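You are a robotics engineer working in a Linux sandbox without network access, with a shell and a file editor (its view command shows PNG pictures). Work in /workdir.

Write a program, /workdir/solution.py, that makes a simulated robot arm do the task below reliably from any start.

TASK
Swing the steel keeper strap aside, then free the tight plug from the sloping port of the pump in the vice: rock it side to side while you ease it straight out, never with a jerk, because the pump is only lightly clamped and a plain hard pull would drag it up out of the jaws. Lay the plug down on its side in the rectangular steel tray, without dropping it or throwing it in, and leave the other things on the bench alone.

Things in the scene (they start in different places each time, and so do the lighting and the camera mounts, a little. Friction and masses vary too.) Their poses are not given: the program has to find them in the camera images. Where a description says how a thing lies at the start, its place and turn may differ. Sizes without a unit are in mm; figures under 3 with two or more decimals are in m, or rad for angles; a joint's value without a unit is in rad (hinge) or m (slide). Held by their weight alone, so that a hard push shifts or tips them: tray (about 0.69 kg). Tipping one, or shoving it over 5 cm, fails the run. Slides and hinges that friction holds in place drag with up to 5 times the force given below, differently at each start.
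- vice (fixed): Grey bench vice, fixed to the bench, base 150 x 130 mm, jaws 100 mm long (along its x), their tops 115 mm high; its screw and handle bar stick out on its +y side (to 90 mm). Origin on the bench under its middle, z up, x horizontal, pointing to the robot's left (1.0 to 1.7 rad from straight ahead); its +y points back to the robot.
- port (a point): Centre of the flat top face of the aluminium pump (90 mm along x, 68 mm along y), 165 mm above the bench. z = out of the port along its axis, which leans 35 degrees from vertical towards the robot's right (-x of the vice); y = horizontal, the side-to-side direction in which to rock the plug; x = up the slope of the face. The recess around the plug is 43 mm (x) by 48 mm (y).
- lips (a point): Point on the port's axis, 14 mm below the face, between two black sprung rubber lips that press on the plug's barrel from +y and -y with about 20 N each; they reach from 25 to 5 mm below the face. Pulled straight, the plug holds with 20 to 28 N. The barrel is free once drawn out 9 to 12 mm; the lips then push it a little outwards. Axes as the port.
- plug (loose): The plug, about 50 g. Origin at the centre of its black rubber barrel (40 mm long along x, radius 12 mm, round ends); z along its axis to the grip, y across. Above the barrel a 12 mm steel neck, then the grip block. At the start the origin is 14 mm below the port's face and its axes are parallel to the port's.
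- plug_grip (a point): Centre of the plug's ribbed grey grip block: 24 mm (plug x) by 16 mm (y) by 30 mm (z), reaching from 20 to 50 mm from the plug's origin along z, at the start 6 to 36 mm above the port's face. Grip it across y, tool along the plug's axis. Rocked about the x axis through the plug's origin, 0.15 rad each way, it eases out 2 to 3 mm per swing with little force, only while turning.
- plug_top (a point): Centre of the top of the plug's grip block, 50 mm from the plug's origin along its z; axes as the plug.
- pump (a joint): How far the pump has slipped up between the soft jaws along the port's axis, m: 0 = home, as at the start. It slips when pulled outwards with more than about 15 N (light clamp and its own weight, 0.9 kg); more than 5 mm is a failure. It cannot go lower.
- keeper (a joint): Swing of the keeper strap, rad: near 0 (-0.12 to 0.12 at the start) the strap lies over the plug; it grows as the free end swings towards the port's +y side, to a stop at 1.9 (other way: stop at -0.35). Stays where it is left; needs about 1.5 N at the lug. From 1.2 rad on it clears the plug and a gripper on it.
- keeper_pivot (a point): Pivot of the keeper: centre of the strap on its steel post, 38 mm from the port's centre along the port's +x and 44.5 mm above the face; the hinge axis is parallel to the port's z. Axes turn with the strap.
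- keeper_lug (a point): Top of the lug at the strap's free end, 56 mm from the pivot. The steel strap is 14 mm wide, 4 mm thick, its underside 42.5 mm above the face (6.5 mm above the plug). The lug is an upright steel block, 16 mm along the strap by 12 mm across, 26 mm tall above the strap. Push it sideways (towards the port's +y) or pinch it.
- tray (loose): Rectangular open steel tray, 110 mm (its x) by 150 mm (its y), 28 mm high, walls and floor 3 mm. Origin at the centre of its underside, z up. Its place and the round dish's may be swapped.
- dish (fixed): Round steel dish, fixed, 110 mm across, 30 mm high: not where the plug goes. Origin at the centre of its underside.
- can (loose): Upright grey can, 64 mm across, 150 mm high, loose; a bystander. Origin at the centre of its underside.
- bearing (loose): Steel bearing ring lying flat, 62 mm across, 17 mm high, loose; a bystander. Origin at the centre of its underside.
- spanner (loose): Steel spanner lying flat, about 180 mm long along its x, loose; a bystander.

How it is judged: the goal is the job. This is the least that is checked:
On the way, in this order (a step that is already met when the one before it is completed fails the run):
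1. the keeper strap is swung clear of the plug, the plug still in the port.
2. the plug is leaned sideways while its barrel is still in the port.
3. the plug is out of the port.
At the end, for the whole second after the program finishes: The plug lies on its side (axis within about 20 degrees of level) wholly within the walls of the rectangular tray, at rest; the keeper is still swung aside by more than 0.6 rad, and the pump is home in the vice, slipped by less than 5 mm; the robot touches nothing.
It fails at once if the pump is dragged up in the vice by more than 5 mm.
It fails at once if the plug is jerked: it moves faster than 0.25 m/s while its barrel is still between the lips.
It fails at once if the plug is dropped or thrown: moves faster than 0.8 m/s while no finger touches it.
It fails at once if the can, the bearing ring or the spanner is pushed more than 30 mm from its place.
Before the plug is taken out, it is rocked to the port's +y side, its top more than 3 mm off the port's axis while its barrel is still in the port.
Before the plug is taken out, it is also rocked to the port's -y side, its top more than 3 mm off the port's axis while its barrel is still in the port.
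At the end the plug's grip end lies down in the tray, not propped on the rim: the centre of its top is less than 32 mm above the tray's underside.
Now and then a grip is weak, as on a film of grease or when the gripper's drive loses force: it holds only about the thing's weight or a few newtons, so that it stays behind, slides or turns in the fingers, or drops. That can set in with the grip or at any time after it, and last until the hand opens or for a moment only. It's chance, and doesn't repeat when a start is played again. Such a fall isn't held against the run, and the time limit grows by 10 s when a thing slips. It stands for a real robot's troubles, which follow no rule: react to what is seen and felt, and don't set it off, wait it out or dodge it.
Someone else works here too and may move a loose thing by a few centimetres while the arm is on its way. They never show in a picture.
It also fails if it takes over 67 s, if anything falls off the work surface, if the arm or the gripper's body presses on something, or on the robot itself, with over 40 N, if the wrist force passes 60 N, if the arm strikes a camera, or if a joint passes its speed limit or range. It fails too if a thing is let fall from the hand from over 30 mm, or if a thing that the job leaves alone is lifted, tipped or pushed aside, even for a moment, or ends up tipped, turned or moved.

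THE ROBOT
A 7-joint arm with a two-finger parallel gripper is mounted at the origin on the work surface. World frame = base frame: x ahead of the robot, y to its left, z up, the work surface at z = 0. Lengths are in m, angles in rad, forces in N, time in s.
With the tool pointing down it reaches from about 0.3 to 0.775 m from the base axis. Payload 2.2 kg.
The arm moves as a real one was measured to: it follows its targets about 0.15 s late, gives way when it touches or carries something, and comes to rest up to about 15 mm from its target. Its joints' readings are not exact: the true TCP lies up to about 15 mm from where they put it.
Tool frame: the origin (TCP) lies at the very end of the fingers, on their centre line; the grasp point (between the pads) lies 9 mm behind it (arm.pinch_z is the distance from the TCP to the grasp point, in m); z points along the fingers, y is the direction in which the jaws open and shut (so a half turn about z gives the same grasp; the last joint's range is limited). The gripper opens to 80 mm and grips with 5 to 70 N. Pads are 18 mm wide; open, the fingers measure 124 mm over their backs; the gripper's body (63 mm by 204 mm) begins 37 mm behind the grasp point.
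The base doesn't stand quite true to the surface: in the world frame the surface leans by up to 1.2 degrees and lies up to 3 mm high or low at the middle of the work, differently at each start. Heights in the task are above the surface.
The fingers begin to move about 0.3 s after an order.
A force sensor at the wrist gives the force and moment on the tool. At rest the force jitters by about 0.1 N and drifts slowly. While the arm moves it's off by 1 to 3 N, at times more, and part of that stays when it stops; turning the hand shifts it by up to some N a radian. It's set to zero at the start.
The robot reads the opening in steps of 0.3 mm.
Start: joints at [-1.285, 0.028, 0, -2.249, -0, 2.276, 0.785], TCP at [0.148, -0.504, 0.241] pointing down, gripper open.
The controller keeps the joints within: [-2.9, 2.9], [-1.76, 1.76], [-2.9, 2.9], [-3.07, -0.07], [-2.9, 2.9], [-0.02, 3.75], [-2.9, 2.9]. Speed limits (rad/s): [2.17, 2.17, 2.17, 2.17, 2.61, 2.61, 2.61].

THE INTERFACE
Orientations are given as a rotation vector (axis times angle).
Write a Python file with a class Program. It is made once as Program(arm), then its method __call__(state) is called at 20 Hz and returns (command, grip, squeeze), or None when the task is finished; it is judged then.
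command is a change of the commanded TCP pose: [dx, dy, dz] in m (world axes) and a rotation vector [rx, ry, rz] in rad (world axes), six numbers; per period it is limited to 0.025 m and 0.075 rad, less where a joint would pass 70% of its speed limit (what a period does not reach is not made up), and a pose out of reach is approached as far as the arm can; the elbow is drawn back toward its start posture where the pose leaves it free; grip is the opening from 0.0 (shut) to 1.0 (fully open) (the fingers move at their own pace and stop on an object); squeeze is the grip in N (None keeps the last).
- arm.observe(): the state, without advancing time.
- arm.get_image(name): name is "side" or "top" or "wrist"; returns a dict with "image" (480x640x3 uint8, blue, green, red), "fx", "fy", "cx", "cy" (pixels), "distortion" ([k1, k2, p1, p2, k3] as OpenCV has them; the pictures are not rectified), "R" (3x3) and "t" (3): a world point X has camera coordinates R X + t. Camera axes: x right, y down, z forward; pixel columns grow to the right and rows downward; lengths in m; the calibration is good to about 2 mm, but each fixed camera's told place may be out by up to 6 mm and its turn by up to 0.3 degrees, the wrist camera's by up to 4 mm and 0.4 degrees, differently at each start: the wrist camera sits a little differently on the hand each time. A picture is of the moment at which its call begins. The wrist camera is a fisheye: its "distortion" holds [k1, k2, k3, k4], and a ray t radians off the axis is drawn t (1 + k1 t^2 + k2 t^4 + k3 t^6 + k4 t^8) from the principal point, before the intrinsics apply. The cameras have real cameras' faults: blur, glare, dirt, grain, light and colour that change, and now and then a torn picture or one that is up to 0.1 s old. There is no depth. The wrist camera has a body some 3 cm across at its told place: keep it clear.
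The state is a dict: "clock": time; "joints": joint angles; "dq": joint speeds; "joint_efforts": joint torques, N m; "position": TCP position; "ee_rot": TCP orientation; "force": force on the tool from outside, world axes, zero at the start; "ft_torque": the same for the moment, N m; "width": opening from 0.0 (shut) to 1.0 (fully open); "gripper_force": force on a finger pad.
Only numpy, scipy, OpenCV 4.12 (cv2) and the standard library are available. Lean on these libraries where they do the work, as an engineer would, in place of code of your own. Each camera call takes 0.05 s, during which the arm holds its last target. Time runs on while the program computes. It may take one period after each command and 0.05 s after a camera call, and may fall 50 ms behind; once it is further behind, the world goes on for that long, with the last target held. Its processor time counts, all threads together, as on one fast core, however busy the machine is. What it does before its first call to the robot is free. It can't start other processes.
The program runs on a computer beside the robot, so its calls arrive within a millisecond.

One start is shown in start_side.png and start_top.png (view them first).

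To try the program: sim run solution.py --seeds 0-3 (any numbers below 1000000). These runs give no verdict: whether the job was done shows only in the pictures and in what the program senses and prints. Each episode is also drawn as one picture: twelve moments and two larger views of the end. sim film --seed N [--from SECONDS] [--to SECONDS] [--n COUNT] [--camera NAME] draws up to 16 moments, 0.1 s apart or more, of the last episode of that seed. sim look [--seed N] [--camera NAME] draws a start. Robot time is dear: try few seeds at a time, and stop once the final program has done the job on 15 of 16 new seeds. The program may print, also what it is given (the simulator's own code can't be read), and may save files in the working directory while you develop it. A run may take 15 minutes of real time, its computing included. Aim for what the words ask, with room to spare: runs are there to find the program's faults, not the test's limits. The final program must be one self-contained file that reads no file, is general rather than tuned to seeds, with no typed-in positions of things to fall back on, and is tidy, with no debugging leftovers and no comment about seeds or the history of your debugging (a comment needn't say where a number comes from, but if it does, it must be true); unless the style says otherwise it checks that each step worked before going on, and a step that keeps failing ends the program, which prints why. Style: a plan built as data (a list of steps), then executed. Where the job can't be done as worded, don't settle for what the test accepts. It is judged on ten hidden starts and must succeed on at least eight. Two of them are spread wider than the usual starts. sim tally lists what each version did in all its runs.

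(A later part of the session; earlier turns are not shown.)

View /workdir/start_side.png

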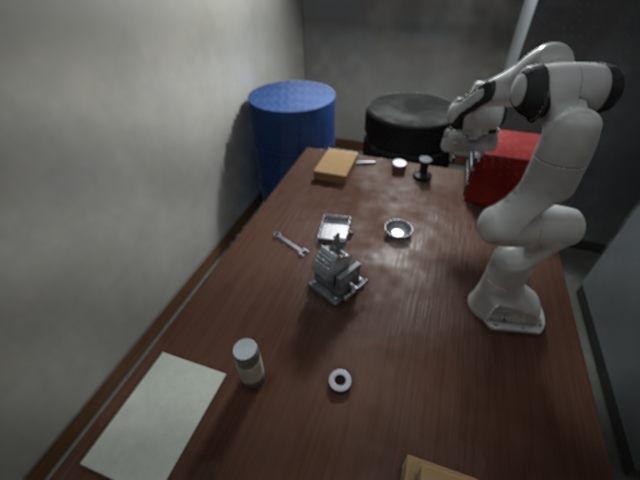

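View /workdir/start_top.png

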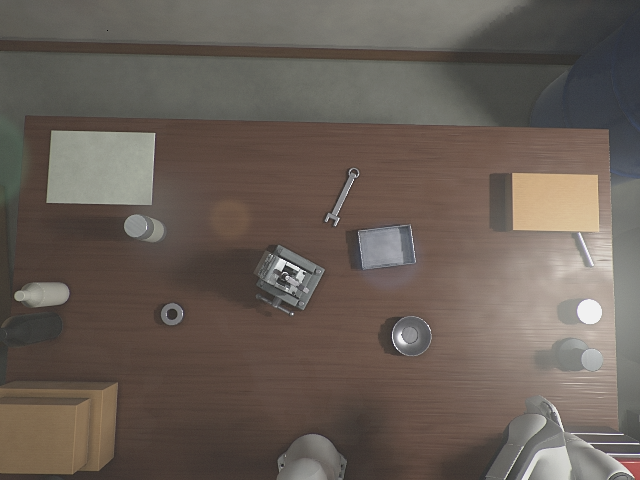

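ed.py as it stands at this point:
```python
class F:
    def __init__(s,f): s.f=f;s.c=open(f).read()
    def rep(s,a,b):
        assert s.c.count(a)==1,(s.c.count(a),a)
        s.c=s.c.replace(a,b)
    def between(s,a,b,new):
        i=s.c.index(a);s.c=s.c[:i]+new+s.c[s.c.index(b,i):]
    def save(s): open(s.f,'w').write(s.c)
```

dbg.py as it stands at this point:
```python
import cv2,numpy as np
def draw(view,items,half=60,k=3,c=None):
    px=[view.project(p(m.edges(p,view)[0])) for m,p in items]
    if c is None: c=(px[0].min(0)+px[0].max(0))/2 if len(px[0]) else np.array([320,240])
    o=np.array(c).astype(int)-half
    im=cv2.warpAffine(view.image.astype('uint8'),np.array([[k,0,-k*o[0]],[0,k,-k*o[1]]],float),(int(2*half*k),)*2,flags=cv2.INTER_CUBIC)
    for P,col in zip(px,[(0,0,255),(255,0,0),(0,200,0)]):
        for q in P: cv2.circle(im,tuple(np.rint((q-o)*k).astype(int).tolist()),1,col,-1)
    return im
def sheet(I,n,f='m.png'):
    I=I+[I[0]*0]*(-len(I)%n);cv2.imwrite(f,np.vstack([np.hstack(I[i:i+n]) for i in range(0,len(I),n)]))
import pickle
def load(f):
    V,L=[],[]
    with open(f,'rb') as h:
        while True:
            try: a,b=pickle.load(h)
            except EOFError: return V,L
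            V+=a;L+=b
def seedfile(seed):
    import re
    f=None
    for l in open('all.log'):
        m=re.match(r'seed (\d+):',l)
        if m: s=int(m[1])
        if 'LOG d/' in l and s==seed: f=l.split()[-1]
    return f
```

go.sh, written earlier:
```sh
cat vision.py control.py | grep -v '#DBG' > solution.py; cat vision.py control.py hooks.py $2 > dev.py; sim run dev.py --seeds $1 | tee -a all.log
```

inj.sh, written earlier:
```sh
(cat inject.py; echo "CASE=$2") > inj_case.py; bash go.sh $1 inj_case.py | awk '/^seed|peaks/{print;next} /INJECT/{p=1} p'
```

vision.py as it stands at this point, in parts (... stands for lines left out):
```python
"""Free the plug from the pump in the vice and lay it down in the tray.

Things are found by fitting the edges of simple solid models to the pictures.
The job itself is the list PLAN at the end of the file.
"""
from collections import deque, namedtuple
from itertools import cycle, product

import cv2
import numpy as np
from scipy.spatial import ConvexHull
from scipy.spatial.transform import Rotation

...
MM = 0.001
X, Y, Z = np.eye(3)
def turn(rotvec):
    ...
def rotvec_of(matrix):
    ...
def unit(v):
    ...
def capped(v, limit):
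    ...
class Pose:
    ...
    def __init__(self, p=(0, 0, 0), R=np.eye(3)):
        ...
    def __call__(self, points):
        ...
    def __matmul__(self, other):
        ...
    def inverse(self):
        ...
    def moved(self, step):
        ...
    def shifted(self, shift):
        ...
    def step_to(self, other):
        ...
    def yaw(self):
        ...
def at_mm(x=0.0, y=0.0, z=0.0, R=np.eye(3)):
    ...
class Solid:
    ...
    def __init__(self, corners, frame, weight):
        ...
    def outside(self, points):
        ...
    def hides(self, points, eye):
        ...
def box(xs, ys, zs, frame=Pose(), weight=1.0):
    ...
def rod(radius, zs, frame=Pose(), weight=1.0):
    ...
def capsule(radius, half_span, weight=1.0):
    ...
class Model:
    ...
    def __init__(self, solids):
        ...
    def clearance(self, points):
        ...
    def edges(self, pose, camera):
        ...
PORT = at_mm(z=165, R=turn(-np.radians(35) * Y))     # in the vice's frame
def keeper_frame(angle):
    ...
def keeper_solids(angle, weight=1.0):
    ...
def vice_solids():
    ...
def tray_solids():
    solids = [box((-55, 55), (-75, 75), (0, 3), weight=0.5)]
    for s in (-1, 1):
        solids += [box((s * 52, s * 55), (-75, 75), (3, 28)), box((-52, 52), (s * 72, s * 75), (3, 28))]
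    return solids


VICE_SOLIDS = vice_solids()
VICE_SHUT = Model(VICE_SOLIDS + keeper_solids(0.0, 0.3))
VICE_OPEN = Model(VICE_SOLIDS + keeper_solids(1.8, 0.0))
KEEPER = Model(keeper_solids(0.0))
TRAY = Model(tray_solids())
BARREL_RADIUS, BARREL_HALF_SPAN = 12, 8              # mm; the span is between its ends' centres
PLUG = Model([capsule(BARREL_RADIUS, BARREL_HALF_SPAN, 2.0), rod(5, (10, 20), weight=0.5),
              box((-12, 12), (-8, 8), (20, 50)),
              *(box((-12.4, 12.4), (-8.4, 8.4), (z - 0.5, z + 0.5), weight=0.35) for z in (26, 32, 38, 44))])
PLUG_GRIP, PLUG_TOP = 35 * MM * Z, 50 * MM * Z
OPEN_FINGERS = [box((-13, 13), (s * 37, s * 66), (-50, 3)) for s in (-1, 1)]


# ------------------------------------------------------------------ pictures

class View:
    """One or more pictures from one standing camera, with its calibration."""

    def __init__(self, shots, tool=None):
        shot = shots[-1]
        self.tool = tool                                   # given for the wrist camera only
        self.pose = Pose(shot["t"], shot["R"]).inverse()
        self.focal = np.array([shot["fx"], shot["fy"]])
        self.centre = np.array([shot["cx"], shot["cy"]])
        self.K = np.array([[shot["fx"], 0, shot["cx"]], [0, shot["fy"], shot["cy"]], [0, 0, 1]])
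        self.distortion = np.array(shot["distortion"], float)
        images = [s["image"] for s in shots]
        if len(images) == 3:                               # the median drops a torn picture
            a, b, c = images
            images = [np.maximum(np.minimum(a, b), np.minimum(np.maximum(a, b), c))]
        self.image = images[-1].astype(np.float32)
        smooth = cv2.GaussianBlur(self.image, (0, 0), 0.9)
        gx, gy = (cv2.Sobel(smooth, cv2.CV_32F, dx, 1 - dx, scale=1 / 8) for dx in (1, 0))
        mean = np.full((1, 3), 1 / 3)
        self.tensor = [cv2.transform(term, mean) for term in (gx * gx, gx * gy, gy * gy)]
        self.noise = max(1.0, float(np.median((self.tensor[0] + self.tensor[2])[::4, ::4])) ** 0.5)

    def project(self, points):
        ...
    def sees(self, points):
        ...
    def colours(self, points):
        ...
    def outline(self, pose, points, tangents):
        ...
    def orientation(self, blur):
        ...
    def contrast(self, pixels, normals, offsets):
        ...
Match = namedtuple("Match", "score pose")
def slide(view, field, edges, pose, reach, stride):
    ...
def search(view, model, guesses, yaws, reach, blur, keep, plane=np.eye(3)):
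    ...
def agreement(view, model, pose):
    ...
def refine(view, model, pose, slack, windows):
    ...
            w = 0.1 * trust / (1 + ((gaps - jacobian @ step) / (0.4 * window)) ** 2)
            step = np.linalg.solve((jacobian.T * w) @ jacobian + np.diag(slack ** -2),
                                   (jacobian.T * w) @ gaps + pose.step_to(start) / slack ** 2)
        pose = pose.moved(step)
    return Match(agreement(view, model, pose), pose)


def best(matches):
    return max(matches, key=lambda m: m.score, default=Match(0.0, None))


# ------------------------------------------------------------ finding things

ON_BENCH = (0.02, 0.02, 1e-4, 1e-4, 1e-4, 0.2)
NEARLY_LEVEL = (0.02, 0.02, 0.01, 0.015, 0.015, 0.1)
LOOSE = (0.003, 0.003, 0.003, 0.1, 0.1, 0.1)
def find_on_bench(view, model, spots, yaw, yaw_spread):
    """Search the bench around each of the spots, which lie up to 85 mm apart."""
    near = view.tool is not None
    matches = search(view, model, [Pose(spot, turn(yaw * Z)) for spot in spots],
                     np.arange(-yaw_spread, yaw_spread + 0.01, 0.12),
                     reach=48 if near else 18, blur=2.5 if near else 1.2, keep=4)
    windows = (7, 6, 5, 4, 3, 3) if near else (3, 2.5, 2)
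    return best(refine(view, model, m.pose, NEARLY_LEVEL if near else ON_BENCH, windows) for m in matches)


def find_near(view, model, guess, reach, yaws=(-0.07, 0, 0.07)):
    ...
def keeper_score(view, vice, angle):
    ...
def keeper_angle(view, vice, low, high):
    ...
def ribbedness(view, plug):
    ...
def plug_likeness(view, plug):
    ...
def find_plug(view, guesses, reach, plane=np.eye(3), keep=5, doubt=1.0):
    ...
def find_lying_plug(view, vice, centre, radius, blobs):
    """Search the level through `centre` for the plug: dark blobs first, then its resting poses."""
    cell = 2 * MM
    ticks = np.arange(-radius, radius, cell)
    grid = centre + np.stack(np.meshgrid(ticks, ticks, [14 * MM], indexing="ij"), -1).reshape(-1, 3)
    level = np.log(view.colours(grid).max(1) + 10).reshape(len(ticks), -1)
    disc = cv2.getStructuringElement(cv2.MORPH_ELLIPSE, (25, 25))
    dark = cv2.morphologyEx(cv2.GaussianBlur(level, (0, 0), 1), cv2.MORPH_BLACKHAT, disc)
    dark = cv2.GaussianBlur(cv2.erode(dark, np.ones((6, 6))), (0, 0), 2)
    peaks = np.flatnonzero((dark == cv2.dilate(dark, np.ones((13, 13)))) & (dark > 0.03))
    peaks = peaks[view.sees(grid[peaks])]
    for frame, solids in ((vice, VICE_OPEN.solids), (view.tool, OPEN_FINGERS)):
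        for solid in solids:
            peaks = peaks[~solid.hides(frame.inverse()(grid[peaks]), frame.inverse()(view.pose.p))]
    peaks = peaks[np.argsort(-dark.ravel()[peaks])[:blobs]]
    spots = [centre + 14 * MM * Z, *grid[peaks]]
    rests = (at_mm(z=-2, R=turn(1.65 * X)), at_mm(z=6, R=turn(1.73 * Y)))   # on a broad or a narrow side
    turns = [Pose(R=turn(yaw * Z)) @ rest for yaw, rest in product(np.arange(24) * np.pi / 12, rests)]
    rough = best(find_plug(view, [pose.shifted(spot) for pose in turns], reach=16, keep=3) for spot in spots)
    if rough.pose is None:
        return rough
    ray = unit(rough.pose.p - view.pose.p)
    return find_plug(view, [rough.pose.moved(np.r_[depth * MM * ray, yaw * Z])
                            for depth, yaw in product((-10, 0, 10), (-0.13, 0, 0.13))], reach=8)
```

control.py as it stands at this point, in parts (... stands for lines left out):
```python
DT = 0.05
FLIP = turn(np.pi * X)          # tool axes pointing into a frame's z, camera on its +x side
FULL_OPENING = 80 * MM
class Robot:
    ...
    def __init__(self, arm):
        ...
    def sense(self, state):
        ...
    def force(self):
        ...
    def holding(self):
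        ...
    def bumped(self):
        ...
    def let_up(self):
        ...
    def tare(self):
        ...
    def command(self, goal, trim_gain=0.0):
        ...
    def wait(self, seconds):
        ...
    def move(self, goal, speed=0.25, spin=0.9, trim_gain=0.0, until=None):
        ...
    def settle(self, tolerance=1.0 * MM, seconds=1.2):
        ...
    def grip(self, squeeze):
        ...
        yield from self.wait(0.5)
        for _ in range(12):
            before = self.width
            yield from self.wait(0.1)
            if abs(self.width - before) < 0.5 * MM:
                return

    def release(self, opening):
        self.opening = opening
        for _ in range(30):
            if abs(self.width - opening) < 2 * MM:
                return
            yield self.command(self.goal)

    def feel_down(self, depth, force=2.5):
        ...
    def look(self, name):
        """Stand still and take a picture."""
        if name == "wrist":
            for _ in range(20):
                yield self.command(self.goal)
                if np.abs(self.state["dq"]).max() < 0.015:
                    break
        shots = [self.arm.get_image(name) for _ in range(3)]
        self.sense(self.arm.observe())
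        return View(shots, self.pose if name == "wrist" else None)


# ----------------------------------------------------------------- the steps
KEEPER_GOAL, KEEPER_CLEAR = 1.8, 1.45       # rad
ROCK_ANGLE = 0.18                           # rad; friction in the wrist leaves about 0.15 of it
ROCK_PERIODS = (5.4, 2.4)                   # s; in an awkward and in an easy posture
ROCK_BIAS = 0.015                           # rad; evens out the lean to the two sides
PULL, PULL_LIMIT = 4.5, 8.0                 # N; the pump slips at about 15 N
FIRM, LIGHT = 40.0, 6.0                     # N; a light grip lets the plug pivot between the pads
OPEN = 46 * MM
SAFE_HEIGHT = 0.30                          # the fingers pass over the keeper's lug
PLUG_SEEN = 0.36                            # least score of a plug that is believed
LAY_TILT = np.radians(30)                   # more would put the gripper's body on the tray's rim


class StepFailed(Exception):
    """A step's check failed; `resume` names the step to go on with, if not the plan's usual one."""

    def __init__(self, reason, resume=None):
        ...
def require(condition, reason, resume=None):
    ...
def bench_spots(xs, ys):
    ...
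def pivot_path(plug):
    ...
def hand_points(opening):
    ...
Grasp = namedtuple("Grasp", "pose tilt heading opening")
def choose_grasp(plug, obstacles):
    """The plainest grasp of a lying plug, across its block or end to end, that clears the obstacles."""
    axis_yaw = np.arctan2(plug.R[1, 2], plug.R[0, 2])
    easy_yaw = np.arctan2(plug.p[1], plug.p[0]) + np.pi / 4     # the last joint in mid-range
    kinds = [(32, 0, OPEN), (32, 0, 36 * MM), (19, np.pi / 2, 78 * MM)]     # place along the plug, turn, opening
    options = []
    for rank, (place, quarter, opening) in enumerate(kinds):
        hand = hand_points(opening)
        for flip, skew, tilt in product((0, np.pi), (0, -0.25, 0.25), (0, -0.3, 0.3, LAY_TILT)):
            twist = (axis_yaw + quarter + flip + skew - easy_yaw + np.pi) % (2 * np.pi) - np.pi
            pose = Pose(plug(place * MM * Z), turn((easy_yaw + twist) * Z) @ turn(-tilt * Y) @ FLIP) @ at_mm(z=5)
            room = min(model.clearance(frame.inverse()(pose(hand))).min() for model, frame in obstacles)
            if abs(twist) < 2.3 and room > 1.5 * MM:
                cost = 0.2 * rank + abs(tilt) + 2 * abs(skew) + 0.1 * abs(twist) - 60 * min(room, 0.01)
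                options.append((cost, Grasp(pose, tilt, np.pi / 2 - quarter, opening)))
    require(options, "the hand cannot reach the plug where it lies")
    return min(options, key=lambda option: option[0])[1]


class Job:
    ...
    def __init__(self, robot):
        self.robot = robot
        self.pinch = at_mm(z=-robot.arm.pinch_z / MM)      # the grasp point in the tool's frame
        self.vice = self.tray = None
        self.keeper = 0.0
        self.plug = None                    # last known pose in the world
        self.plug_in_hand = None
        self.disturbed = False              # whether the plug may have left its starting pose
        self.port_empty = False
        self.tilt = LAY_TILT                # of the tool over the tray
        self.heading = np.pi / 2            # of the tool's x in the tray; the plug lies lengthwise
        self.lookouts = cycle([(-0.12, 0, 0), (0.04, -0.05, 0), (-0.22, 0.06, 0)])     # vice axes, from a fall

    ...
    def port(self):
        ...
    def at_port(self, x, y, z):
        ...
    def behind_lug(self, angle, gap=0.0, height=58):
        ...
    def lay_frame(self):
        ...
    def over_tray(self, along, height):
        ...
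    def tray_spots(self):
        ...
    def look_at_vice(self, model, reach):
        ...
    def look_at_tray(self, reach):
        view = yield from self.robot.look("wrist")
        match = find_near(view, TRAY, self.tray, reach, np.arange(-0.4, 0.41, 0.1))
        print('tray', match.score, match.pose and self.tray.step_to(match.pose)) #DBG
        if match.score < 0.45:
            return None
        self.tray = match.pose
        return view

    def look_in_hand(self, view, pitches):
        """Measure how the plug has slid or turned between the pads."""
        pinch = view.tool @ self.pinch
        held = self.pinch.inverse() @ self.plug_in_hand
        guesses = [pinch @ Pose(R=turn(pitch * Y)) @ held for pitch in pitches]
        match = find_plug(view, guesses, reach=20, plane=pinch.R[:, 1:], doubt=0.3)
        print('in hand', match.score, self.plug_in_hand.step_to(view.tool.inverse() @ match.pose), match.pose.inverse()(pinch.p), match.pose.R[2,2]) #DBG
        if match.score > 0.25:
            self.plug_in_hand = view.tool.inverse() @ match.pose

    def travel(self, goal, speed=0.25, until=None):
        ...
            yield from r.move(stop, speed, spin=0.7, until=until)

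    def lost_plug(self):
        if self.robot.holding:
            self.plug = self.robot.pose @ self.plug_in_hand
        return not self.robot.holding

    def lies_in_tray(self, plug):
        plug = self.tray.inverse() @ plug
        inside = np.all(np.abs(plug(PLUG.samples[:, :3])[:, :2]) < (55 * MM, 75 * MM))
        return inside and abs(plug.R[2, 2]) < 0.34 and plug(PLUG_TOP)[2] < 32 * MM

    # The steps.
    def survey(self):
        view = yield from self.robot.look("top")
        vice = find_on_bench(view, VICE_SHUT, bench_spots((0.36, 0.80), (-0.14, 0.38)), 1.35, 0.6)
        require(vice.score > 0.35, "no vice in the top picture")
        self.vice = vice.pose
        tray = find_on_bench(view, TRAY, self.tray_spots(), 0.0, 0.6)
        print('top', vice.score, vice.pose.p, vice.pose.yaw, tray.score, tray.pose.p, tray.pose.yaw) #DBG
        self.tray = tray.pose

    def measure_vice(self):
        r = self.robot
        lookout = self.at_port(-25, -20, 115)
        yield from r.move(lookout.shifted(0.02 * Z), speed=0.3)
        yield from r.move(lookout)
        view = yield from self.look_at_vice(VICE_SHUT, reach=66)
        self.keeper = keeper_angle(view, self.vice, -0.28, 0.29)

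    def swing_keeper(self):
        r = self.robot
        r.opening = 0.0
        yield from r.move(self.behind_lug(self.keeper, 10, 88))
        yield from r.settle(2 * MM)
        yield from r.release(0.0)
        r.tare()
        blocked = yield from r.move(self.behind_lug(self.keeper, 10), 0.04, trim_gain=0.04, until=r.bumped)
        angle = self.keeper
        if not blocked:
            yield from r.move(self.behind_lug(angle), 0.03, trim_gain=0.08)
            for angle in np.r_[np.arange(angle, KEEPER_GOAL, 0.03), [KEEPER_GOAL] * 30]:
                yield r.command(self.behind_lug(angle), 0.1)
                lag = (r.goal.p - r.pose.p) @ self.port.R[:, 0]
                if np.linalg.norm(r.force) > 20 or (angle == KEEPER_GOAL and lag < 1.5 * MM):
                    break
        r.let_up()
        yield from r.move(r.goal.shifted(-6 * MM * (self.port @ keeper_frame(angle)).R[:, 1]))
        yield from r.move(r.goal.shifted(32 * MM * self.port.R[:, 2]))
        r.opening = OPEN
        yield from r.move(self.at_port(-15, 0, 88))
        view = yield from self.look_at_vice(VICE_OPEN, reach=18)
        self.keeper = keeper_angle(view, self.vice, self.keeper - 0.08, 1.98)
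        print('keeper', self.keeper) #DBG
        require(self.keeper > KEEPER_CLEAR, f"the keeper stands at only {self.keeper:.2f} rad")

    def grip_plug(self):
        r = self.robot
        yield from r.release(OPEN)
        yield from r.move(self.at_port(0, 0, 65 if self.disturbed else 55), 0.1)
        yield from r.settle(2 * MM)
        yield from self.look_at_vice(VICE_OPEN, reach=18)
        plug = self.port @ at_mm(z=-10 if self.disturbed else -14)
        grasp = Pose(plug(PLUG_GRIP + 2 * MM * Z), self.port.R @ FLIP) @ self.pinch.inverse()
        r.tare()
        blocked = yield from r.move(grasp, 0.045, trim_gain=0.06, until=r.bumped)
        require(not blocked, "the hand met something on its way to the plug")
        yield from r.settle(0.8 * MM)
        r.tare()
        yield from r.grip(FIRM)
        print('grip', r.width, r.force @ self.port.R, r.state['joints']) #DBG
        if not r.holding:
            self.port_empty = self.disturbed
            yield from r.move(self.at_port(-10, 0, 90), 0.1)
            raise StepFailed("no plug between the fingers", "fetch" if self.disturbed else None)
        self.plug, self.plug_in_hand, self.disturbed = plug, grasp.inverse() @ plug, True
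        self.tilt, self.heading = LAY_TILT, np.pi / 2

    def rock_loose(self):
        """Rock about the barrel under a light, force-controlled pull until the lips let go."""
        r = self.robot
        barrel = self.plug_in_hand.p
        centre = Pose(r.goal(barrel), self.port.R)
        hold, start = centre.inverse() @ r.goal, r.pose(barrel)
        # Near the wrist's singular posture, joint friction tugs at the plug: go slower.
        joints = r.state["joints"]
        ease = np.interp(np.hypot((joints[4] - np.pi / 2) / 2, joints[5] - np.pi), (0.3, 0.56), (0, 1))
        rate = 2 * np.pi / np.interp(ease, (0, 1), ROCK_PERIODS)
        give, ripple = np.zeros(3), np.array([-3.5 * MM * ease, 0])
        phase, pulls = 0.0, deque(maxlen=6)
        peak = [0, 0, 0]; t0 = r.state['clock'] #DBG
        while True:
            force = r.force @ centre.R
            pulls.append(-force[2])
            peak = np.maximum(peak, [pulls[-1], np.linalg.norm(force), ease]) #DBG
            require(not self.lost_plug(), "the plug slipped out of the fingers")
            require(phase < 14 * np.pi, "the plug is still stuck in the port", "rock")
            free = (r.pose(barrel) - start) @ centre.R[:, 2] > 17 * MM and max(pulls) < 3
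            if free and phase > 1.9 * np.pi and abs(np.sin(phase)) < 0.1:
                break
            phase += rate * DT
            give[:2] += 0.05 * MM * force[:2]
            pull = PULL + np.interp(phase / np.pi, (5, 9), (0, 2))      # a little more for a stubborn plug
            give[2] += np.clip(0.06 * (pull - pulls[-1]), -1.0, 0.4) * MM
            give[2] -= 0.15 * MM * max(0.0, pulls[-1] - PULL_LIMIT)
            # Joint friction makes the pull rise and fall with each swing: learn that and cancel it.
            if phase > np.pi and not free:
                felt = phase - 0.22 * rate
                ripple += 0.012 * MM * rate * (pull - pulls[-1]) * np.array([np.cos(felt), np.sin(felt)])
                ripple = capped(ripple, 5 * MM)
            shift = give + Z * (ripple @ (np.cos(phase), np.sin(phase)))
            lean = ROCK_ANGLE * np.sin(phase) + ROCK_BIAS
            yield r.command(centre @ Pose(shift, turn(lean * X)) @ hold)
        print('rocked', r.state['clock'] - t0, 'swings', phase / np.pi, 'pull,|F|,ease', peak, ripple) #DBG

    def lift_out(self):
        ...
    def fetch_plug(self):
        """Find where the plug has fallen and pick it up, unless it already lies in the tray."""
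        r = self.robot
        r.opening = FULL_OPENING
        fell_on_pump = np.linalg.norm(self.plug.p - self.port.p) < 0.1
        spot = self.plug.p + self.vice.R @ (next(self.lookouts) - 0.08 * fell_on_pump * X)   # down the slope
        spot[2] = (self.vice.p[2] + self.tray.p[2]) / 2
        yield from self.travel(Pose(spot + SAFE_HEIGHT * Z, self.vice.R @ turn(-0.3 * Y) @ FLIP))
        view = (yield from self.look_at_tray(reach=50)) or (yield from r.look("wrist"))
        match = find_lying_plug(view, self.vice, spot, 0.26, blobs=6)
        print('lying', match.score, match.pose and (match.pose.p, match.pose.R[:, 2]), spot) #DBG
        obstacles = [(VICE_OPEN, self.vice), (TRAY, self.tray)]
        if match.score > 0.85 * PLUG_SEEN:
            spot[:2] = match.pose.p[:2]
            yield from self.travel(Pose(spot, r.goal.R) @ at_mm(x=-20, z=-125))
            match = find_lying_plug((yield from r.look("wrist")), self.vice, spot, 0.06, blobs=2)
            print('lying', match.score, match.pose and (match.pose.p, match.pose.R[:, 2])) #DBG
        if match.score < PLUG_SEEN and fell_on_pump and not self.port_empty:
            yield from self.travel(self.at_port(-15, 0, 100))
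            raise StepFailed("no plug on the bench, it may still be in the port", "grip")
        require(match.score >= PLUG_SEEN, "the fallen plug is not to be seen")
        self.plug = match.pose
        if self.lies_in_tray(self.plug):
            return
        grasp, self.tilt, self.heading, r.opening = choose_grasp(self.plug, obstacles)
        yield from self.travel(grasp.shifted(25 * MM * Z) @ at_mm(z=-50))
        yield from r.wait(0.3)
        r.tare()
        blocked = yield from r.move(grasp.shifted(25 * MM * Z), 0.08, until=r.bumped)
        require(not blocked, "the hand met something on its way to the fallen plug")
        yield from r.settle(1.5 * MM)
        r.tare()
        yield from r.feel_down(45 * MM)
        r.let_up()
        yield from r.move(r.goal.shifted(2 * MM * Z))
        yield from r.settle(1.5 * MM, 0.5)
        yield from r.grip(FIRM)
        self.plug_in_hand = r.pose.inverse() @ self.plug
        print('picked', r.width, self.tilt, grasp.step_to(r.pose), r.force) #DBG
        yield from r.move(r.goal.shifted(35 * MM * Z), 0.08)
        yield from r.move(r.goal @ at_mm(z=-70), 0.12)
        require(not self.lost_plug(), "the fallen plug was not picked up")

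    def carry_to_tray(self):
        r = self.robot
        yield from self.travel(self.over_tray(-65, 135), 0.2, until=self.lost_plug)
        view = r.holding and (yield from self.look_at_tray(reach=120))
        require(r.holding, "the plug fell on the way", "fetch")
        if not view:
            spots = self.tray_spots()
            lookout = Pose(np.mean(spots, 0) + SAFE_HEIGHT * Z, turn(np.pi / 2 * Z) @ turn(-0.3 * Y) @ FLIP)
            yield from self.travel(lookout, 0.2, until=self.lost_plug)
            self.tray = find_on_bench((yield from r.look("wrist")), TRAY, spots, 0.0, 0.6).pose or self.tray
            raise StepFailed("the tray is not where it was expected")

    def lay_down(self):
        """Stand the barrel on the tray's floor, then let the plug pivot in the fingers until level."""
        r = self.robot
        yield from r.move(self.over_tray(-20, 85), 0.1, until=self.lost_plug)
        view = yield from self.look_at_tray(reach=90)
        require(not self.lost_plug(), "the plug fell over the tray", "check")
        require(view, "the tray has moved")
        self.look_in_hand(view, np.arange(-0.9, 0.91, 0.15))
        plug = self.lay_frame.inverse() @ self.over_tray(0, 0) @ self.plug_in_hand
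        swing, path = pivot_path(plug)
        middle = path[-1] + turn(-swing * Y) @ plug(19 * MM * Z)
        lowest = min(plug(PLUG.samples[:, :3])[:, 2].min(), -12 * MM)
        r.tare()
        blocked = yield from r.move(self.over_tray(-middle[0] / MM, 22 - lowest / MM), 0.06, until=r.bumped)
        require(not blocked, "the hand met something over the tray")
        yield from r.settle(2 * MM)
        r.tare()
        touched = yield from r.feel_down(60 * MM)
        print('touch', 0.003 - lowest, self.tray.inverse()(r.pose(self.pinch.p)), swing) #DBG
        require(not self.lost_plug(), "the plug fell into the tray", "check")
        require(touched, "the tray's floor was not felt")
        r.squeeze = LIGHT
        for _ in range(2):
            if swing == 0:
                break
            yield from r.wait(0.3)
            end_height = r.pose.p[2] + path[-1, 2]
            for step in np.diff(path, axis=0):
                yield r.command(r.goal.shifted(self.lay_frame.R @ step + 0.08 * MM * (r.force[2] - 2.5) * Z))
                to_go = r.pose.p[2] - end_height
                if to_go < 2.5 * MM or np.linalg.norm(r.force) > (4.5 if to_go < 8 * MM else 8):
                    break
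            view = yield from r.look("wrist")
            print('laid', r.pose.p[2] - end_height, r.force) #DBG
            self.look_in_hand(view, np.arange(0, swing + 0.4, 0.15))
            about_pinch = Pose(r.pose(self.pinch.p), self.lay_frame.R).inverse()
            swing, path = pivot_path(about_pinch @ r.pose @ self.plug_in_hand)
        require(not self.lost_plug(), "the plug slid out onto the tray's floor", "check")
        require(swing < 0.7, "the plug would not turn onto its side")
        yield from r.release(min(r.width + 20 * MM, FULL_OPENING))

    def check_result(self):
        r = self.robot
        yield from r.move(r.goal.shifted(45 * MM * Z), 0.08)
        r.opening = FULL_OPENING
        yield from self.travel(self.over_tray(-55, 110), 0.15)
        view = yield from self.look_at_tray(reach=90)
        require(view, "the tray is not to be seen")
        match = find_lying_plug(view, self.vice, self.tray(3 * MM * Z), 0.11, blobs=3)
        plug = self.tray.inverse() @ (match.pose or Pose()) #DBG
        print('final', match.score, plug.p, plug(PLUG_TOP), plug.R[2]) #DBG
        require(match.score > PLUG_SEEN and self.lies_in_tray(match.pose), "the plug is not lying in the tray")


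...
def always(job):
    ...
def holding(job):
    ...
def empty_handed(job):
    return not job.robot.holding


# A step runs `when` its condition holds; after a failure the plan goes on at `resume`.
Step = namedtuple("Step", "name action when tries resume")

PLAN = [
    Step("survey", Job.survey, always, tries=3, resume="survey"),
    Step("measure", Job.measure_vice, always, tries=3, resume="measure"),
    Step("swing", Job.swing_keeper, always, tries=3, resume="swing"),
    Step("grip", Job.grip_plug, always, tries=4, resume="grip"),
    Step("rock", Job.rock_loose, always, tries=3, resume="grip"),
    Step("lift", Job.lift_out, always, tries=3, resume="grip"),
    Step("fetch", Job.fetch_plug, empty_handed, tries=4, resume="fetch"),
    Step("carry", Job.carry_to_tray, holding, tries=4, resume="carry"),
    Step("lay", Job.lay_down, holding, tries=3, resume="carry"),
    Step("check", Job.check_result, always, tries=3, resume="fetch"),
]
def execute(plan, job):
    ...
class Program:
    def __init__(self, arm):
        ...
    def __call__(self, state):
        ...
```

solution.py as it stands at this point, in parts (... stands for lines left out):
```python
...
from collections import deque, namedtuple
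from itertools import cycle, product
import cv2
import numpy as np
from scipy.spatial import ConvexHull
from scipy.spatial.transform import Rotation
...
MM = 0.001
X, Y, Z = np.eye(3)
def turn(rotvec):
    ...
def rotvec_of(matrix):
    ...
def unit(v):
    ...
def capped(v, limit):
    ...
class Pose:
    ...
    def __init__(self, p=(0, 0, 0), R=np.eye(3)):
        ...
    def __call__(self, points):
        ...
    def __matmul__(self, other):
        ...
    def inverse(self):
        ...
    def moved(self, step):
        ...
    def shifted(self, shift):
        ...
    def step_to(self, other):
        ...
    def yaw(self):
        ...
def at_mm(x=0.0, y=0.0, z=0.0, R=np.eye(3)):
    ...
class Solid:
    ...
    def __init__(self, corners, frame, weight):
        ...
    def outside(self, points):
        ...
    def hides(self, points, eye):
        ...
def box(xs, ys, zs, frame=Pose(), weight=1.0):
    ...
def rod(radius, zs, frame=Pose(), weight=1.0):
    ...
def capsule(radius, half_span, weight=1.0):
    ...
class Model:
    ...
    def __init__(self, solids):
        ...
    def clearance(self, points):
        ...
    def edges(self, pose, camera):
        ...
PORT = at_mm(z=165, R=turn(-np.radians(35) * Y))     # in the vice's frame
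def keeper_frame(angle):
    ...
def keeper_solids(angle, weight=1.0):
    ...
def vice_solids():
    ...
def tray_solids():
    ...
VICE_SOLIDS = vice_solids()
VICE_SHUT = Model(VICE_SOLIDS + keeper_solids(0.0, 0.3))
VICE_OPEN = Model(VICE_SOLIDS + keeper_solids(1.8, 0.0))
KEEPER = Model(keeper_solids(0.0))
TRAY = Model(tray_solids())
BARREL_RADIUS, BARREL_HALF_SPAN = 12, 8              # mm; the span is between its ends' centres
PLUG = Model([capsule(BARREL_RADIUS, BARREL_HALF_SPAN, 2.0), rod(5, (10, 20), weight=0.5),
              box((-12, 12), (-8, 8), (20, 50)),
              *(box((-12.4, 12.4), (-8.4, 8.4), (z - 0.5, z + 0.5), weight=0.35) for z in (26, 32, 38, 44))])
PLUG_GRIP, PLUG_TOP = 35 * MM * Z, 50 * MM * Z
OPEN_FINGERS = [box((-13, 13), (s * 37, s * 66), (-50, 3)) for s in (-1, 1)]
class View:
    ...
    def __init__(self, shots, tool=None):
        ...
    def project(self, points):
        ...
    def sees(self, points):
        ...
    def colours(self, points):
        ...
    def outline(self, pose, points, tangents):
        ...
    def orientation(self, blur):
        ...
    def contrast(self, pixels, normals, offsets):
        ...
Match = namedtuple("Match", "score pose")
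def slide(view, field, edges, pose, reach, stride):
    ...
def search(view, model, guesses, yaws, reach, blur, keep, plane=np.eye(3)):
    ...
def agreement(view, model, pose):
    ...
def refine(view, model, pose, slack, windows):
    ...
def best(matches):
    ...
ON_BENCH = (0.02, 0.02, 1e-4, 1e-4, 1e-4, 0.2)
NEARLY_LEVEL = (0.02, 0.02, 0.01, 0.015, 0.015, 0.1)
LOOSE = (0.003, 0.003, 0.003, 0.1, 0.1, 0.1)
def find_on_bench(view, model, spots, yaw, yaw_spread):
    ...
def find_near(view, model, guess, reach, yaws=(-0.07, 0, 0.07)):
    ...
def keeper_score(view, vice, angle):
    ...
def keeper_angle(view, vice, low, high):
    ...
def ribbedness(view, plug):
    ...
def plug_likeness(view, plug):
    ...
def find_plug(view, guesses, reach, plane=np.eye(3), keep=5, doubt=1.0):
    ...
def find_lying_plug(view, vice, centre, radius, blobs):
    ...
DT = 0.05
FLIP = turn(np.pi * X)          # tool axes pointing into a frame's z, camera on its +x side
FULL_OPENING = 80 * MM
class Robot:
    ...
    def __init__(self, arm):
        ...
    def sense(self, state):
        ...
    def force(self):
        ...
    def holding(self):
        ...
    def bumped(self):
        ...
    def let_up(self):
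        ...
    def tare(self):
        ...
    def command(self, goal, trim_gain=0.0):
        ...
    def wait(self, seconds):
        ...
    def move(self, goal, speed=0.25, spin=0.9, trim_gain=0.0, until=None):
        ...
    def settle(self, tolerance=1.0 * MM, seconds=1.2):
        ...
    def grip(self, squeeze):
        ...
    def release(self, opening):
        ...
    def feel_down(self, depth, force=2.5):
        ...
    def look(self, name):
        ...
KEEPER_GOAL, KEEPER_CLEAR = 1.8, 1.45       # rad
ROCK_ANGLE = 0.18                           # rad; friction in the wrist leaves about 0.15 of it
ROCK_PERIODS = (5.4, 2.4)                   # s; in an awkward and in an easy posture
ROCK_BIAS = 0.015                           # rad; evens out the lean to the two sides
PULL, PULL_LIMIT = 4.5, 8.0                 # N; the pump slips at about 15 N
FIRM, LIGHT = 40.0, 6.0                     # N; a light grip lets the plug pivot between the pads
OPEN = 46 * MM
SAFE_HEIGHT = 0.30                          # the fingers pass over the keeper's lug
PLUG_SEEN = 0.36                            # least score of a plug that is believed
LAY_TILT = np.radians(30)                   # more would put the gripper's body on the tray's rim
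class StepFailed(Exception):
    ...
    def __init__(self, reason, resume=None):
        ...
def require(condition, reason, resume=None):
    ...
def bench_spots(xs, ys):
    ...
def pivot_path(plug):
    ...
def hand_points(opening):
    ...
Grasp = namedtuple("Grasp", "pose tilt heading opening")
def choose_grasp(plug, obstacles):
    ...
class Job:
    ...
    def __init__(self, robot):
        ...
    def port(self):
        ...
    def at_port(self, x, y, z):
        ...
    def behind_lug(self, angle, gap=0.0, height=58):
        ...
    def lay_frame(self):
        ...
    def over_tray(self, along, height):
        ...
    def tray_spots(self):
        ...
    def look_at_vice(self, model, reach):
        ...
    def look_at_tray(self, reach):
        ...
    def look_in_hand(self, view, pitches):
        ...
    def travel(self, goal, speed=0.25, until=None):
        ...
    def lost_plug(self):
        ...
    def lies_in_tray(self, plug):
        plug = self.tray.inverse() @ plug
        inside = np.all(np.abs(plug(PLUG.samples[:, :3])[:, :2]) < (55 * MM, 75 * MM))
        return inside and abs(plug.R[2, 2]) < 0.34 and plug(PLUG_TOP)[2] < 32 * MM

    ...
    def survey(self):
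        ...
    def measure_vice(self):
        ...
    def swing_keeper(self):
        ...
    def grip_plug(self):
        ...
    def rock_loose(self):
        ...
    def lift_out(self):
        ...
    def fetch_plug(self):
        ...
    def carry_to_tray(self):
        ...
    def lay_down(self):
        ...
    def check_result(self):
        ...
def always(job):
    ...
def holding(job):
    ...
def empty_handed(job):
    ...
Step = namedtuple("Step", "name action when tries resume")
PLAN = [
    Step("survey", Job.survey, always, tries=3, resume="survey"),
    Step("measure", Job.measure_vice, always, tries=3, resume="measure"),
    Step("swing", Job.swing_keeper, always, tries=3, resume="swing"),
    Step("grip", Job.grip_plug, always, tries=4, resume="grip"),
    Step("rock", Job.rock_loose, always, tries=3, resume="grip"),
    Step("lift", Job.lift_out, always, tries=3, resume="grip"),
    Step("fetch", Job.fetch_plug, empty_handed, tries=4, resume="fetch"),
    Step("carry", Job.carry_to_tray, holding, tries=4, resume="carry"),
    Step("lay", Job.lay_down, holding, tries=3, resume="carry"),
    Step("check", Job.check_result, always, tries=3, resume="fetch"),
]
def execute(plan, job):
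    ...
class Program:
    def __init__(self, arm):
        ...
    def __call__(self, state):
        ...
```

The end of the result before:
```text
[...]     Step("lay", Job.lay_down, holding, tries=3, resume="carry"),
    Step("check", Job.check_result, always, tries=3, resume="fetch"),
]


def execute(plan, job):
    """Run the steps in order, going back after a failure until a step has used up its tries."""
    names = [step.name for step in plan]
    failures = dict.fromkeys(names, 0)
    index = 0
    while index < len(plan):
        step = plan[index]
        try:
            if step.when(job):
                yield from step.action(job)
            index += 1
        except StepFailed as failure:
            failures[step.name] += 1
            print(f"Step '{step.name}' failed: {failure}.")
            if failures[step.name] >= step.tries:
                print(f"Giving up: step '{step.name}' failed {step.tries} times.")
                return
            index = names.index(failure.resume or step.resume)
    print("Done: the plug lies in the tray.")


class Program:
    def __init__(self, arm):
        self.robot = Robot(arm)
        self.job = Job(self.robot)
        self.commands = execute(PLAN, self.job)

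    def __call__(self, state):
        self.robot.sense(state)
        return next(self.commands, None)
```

```bash
cd /workdir; python3 - <<'E'
from ed import F
v=F('vision.py')
v.between('    peaks = peaks[view.sees(grid[peaks])]','    rests = ','''    spots = np.vstack([centre + 14 * MM * Z, grid[peaks[np.argsort(-dark.ravel()[peaks])]]])
    spots = spots[view.sees(spots)]
    for frame, solids in ((vice, VICE_OPEN.solids), (view.tool, OPEN_FINGERS)):
        for solid in solids:
            spots = spots[~solid.hides(frame.inverse()(spots), frame.inverse()(view.pose.p))]
''')
v.rep('''    rough = best(find_plug(view, [pose.shifted(spot) for pose in turns], reach=16, keep=3) for spot in spots)''','''    rough = best(find_plug(view, [pose.shifted(spot) for pose in turns], reach=16, keep=3)
                 for spot in spots[:1 + blobs])''')
v.rep('''        self.focal = np.array([shot["fx"], shot["fy"]])
        self.centre = np.array([shot["cx"], shot["cy"]])
''','')
v.between('        images = [s["image"]','        smooth = cv2','''        a, b, c = (s["image"] for s in shots)              # their median drops a torn picture
        self.image = np.maximum(np.minimum(a, b), np.minimum(np.maximum(a, b), c)).astype(np.float32)
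''')
v.rep('One or more pictures from one standing camera, with its calibration.','Three pictures from one standing camera, merged, with its calibration.')
v.save()
c=F('control.py')
c.rep('PLUG_SEEN = 0.36','PLUG_SEEN = 0.34')
c.rep('''        self.lookouts = cycle([(-0.12, 0, 0), (0.04, -0.05, 0), (-0.22, 0.06, 0)])     # vice axes, from a fall
''','''        self.searches = 0                   # for a fallen plug
''')
c.rep('''LAY_TILT = np''','''LOOKOUTS = [(-0.12, 0, 0), (0.04, -0.05, 0), (-0.22, 0.06, 0)]      # from where the plug fell, vice axes
LAY_TILT = np''')
c.between('        spot = self.plug.p + self.vice.R','        spot[2] =','''        down_the_slope = -0.08 * X * fell_on_pump
        spot = self.plug.p + self.vice.R @ (LOOKOUTS[self.searches % len(LOOKOUTS)] + down_the_slope)
        self.searches += 1
''')
c.rep('and fell_on_pump and not self.port_empty:','and (fell_on_pump or self.searches > 1) and not self.port_empty:')
c.rep('78 * MM)]     # place along the plug, turn, opening','78 * MM)]     # mm along it, turn, opening')
c.rep('''            pose = Pose(plug(place * MM * Z), turn((easy_yaw + twist) * Z) @ turn(-tilt * Y) @ FLIP) @ at_mm(z=5)
''','''            axes = turn((easy_yaw + twist) * Z) @ turn(-tilt * Y) @ FLIP
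            pose = Pose(plug(place * MM * Z), axes) @ at_mm(z=5)
''')
c.rep('reach=20, plane','reach=26, plane')
c.rep('''        yield from r.move(lookout.shifted(0.02 * Z), speed=0.3)
''','''        # Stopping short keeps the hand away from the robot's base and its turn under half a circle.
        short = np.r_[max(0, 0.45 - lookout.p[0]), -0.06, 0.02, -0.25 * Z]
        yield from r.move(lookout.moved(short), speed=0.3)
''')
c.rep('''        self.sense(self.arm.observe())
        return View''','''        self.sense(self.arm.observe())
        behind = self.pose.step_to(self.sent)
        if np.linalg.norm(behind[:3]) > 22 * MM or np.linalg.norm(behind[3:]) > 0.09:
            self.sent = self.pose               # the controller dropped part of a move: order it again
        return View''')
c.rep('''        tray = find_on_bench(view, TRAY, self.tray_spots(), 0.0, 0.6)
''','''        tray = find_on_bench(view, TRAY, self.tray_spots(), 0.0, 0.6)      # confirmed later, from close by
''')
c.rep('''        obstacles = [(VICE_OPEN, self.vice), (TRAY, self.tray)]
''','')
c.rep('''        grasp, self.tilt, self.heading, r.opening =''','''        obstacles = [(VICE_OPEN, self.vice), (TRAY, self.tray)]
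        grasp, self.tilt, self.heading, r.opening =''')
c.c=c.c.replace('r.release(','r.set_opening(').replace('def release(','def set_opening(')
c.rep('''            force = r.force @ centre.R
            pulls.append''','''            force = r.force @ centre.R
            pulls.append''')
# split the pivot out of lay_down
i=c.c.index('        r.squeeze = LIGHT\n');j=c.c.index('    def check_result')
c.c=c.c[:i]+'''
    def lay_down(self):
        """Let the plug pivot in a light grip until it lies level, then let go."""
        r = self.robot
        r.squeeze = LIGHT
        for _ in range(2):
            swing, path = self.pivot_from(r.pose)
            if swing == 0:
                break
            yield from r.wait(0.3)
            end_height = r.pose.p[2] + path[-1, 2]
            for step in np.diff(path, axis=0):
                yield r.command(r.goal.shifted(self.lay_frame.R @ step + 0.08 * MM * (r.force[2] - 2.5) * Z))
                to_go = r.pose.p[2] - end_height
                if to_go < 2.5 * MM or np.linalg.norm(r.force) > (4.5 if to_go < 8 * MM else 8):
                    break
            view = yield from r.look("wrist")
            print('laid', r.pose.p[2] - end_height, r.force) #DBG
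            require(not self.lost_plug(), "the plug slid out onto the tray's floor", "check")
            self.look_in_hand(view, np.arange(0, swing + 0.4, 0.15))
        require(self.pivot_from(r.pose)[0] < 0.7, "the plug would not turn onto its side")
        yield from r.set_opening(min(r.width + 20 * MM, FULL_OPENING))

'''+c.c[j:]
c.rep('''    def lay_down(self):
        """Stand the barrel on the tray's floor, then let the plug pivot in the fingers until level."""''','''    def touch_down(self):
        """Set the barrel on the tray's floor, placed so that the plug will lie in the middle."""''')
c.rep('''    def lies_in_tray''','''    def pivot_from(self, tool):
        return pivot_path(Pose(tool(self.pinch.p), self.lay_frame.R).inverse() @ tool @ self.plug_in_hand)

    def lies_in_tray''')
c.rep('''    Step("lay", Job''','''    Step("lower", Job.touch_down, holding, tries=3, resume="carry"),
    Step("lay", Job''')
c.rep('''        yield from self.travel(self.over_tray(-65, 135)''','''        r.squeeze = FIRM
        yield from self.travel(self.over_tray(-65, 135)''')
c.save()
v=F('vision.py');v.rep('cycle, product','product');v.save()
E
cat > t5.py <<'E'
from vision import *;from dbg import *
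rng=np.random.default_rng(0)
for seed in [2,3,4,5,6,9,10,11,12,13,14,19,216,137,165]:
    V,L=load(seedfile(seed));t,s,tool,w=[v for v in V if v[2] and v[2][0][2]<.17][0];v=View([s],Pose(*tool));T=Pose(*L[-1][5]);y=np.arange(-.4,.41,.1)
    r=[find_near(v,TRAY,T,120,y).score]
    for d in ((.17,.05,0),(-.17,.05,0),(0,.24,0)):
        m=find_near(v,TRAY,T.shifted(d),70,y);r.append(m.score if m.pose and np.linalg.norm(m.pose.p-T.p)>.1 else 0)
    print(seed,np.round(r,2))
E
python3 t5.py
```

```text
Traceback (most recent call last):
  File "/workdir/t5.py", line 4, in <module>
    V,L=load(seedfile(seed));t,s,tool,w=[v for v in V if v[2] and v[2][0][2]<.17][0];v=View([s],Pose(*tool));T=Pose(*L[-1][5]);y=np.arange(-.4,.41,.1)
                                                                                       ~~~~^^^^^^^^^^^^^^^^^
  File "/workdir/vision.py", line 214, in __init__
    a, b, c = (s["image"] for s in shots)              # their median drops a torn picture
    ^^^^^^^
ValueError: not enough values to unpack (expected 3, got 1)
```

```bash
cd /workdir; sed -i 's/View(\[s\],/View([s]*3,/' t[2-5].py; python3 t5.py
```

```text
2 [0.56 0.   0.09 0.35]
3 [0.76 0.16 0.   0.18]
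4 [0.75 0.26 0.25 0.1 ]
5 [0.69 0.19 0.21 0.37]
6 [0.76 0.28 0.17 0.55]
9 [0.57 0.23 0.2  0.5 ]
10 [0.75 0.21 0.15 0.41]
11 [0.81 0.   0.26 0.27]
12 [0.66 0.   0.   0.23]
13 [0.63 0.21 0.   0.11]
14 [0.73 0.   0.18 0.7 ]
19 [0.65 0.   0.   0.44]
216 [0.65 0.15 0.18 0.12]
137 [0.65 0.28 0.   0.38]
165 [0.75 0.24 0.15 0.55]
```

```bash
cd /workdir; python3 - <<'E'
from ed import F
c=F('control.py')
c.rep('''        if match.score < 0.45:
''','''        if match.score < 0.45 or not mostly_in_view(view, TRAY, match.pose):
''');c.save()
v=F('vision.py')
v.rep('''def best(matches)''','''def mostly_in_view(view, model, pose):
    return view.sees(pose(model.samples[::10, :3])).mean() > 0.5


def best(matches)''')
v.rep('''    matches = search(view, model, [Pose(spot, turn(yaw * Z)) for spot in spots],
''','''    guesses = [Pose(spot, turn(yaw * Z)) for spot in spots]
    matches = search(view, model, [g for g in guesses if mostly_in_view(view, model, g)],
''');v.save()
E
cat > wrongtray.py <<'E'

def _sv(job):
    yield from Job.survey(job)
    job.tray=Pose((.42,-.12,0)) if job.tray.p[1]<-.25 else Pose((.6,-.42,0))
PLAN[0]=PLAN[0]._replace(action=_sv)
E
bash go.sh 11 wrongtray.py | tail -22; bash inj.sh 18 "('carry',0.9,.4)"; bash inj.sh 21 "('lower',0.3,.4)"; bash go.sh 139 | grep 'seed\|rocked\|final\|Done\|Step'
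```

```text
    > rock 18.3
    rocked 6.199999999999999 swings 4.974363859668467 pull,|F|,ease [6.101  6.3141 0.9691] [-0.0037 -0.0002]
    > lift 24.5
    > fetch 25.6
    > carry 25.6
    tray 0.2582314607077145 [-0.0585 -0.0602  0.0152  0.0008  0.0006 -0.0592]
    Step 'carry' failed: the tray is not where it was expected.
    > carry 30.4
    tray 0.8406144503790609 [ 0.0026 -0.0032 -0.0016  0.0045  0.0044  0.0027]
    > lower 33.3
    tray 0.8784676244413764 [ 0.0001  0.0027 -0.0032 -0.0015 -0.001   0.0028]
    in hand 0.6858463195460011 [ 0.0004  0.0009 -0.0019 -0.0023 -0.0061 -0.0071] [-0.0006  0.0008  0.0351] 0.8582947273110205
    touch 0.04892393598752989 [-0.0029  0.025   0.0487] 1.0532434157029975
    > lay 38.5
    laid 0.0021283396788832343 [-0.2259  2.4033  4.6107]
    in hand 0.7336179055667257 [ 0.0309  0.0002 -0.0244 -0.0193  1.153  -0.0354] [-0.0031  0.0013  0.0329] -0.0803974433441106
    > check 42.4
    tray 0.898637807580819 [-0.0012 -0.0011 -0.0009 -0.0037  0.0007 -0.0023]
    final 0.7872194472404048 [0.0019 0.0139 0.0319] [ 0.0007 -0.0355  0.0245] [-0.9884  0.0326 -0.1482]
    Done: the plug lies in the tray.
seed 11 drawn, picture: /workdir/pics/film_39_11.png
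1 run
seed 18: ran (53.08 s, 4.38 s of it while the program computed)
  peaks (forces smoothed over 0.04 s; joint_speed as a share of its limit): {'wrist_N': 9.89, 'joint_speed': 0.38}
    INJECT ('carry', 0.9, 0.4) 26.675 [ 0.5844 -0.0569  0.1999]
    Step 'carry' failed: the plug fell on the way.
    > fetch 27.7
    tray 0.881968368077473 [-0.0088 -0.0163  0.0044 -0.0041  0.0021 -0.039 ]
    lying 0.37031062929318787 (array([ 0.5512, -0.2155,  0.0231]), array([-0.8451, -0.5202, -0.1229])) [ 0.5021 -0.4018  0.0018]
    lying 0.4023698275235856 (array([ 0.5543, -0.2105,  0.0232]), array([-0.8314, -0.5529, -0.0559]))
    picked 0.06328447204968944 0 [-0.0002 -0.0001 -0.0089 -0.0024  0.0068  0.0001] [-0.195  -0.0441 -0.1178]
    > carry 39.9
    tray 0.6562958617254592 [ 0.0045  0.0024  0.0034 -0.0004 -0.004   0.0072]
    > lower 43.6
    tray 0.6021739243349331 [ 0.0004  0.0005  0.0009 -0.0034 -0.0036  0.0028]
    in hand 0.35251661094430325 [ 0.0001  0.0009  0.003  -0.0305 -0.0137  0.0267] [ 0.0003 -0.0015  0.0202] -0.08434058402856041
    touch 0.015 [-0.0002 -0.0001  0.0126] 0.0
    > lay 48.9
    > check 49.4
    tray 0.660734321483422 [ 0.0008 -0.0033 -0.0007  0.0001 -0.003   0.0119]
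    final 0.42707482925855533 [ 0.0035 -0.021   0.0152] [-0.0062  0.0279  0.0113] [ 0.0655  0.9949 -0.0765]
    Done: the plug lies in the tray.
seed 18 drawn, picture: /workdir/pics/film_40_18.png
1 run
seed 21: ran (56.83 s, 5.53 s of it while the program computed)
  peaks (forces smoothed over 0.04 s; joint_speed as a share of its limit): {'wrist_N': 12.42, 'joint_speed': 0.41}
    INJECT ('lower', 0.3, 0.4) 28.5333 [ 0.5229 -0.1787  0.1267]
    tray 0.7229103161285285 [ 0.0005  0.0008 -0.0001 -0.0041  0.003  -0.0039]
    Step 'lower' failed: the plug fell over the tray.
    > check 30.1
    tray 0.7501827436686571 [-0.0002 -0.001  -0.0004 -0.0025  0.0043  0.0066]
    final 0.7110811086844079 [ 0.0038 -0.0011  0.0226] [0.0513 0.0145 0.0196] [ 0.0249  0.9979 -0.0603]
    Step 'check' failed: the plug is not lying in the tray.
    > fetch 31.8
    tray 0.903853454578015 [-0.0002 -0.0025 -0.0032 -0.0016 -0.002  -0.0073]
    lying 0.7277768157984704 (array([ 0.5137, -0.133 ,  0.0194]), array([ 0.9298,  0.3616, -0.0692])) [ 0.4528 -0.2477  0.0074]
    lying 0.7326883364723156 (array([ 0.5166, -0.1298,  0.0277]), array([ 0.9319,  0.357 , -0.0643]))
    picked 0.04356770186335404 0 [ 0.0017  0.0004 -0.0067 -0.0045  0.0038  0.0019] [-0.0702  0.7656  1.5154]
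    > carry 44.2
    tray 0.861686902658595 [-0.0036 -0.0113  0.0042 -0.0047 -0.0009  0.1624]
    > lower 47.3
    tray 0.7473026807751093 [ 0.0005  0.0014  0.0002 -0.0006 -0.0049  0.0004]
    in hand 0.42061731243810463 [ 0.0031  0.0101 -0.0012  0.0026 -0.6183  0.0215] [ 0.0004 -0.0054  0.0111] -0.03263435828852887
    touch 0.015 [-0.0017  0.0002  0.0128] 0.0
    > lay 52.6
    > check 53.2
    tray 0.835878754839209 [ 0.0033 -0.0058 -0.0002 -0.0016  0.0032  0.0147]
    final 0.8704412244003951 [-0.0003  0.0072  0.0144] [-0.0007 -0.0427  0.0115] [ 0.0324  0.9977 -0.0591]
    Done: the plug lies in the tray.
seed 21 drawn, picture: /workdir/pics/film_41_21.png
1 run
seed 139: ran (48.96 s, 3.01 s of it while the program computed)
    rocked 13.450000000000003 swings 4.981481481481457 pull,|F|,ease [13.1615 14.3588  0.    ] [ 0.0021 -0.001 ]
    final 0.8529930416649166 [0.0006 0.0187 0.0149] [ 0.     -0.0308  0.0078] [-0.9899 -0.0059 -0.1417]
    Done: the plug lies in the tray.
seed 139 drawn, picture: /workdir/pics/film_42_139.png
```

```bash
cd /workdir; python3 - <<'E'
from ed import F
c=F('control.py')
c.rep("np.all(np.abs(plug(PLUG.samples[:, :3])[:, :2]) < (55 * MM, 75 * MM))","np.all(np.abs([plug.p[:2], plug(PLUG_TOP)[:2]]) < (54 * MM, 74 * MM))");c.save()
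E
cat vision.py control.py | grep -v '#DBG' > solution.py; grep -n 'print\|open(\|seed' solution.py; sim run solution.py --seeds 1000-1007 | tee f1.log
```

```text
1002:            print(f"Step '{step.name}' failed: {failure}.")
1004:                print(f"Giving up: step '{step.name}' failed {step.tries} times.")
1007:    print("Done: the plug lies in the tray.")
seed 1000: ran (40.38 s, 2.83 s of it while the program computed)
  peaks (forces smoothed over 0.04 s; joint_speed as a share of its limit): {'wrist_N': 7.24, 'joint_speed': 0.44}; upsets: ['tray was moved 30 mm at 2.3 s']
  printed:
    Done: the plug lies in the tray.
seed 1001: ran (39.17 s, 2.92 s of it while the program computed)
  peaks (forces smoothed over 0.04 s; joint_speed as a share of its limit): {'wrist_N': 7.99, 'joint_speed': 0.44}; upsets: ['tray was moved 31 mm at 25.5 s']
  printed:
    Done: the plug lies in the tray.
seed 1002: ran (41.56 s, 2.81 s of it while the program computed)
  peaks (forces smoothed over 0.04 s; joint_speed as a share of its limit): {'wrist_N': 9.07, 'joint_speed': 0.39}
  printed:
    Done: the plug lies in the tray.
seed 1003: ran (41.93 s, 3.13 s of it while the program computed)
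  peaks (forces smoothed over 0.04 s; joint_speed as a share of its limit): {'wrist_N': 11.63, 'joint_speed': 0.36}; upsets: ['tray was moved 34 mm at 2.9 s']
  printed:
    Done: the plug lies in the tray.
seed 1004: ran (40.91 s, 2.71 s of it while the program computed)
  peaks (forces smoothed over 0.04 s; joint_speed as a share of its limit): {'wrist_N': 11.08, 'joint_speed': 0.45}; upsets: ['tray was moved 32 mm at 26.5 s']
  printed:
    Done: the plug lies in the tray.
seed 1005: ran (39.91 s, 2.86 s of it while the program computed)
  peaks (forces smoothed over 0.04 s; joint_speed as a share of its limit): {'wrist_N': 6.11, 'joint_speed': 0.41}
  printed:
    Done: the plug lies in the tray.
seed 1006: ran (42.15 s, 2.95 s of it while the program computed)
  peaks (forces smoothed over 0.04 s; joint_speed as a share of its limit): {'wrist_N': 12.56, 'joint_speed': 0.39}; upsets: ['tray was moved 27 mm at 27.2 s']
  printed:
    Done: the plug lies in the tray.
seed 1007: ran (41.6 s, 2.95 s of it while the program computed)
  peaks (forces smoothed over 0.04 s; joint_speed as a share of its limit): {'wrist_N': 6.76, 'joint_speed': 0.45}; upsets: ['tray was moved 19 mm at 27.2 s']
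  printed:
    Done: the plug lies in the tray.
seed 1000 drawn, picture: /workdir/pics/film_50_1000.png
seed 1001 drawn, picture: /workdir/pics/film_50_1001.png
seed 1002 drawn, picture: /workdir/pics/film_50_1002.png
seed 1003 drawn, picture: /workdir/pics/film_50_1003.png
seed 1004 drawn, picture: /workdir/pics/film_50_1004.png
seed 1005 drawn, picture: /workdir/pics/film_50_1005.png
seed 1006 drawn, picture: /workdir/pics/film_50_1006.png
seed 1007 drawn, picture: /workdir/pics/film_50_1007.png
8 run
```

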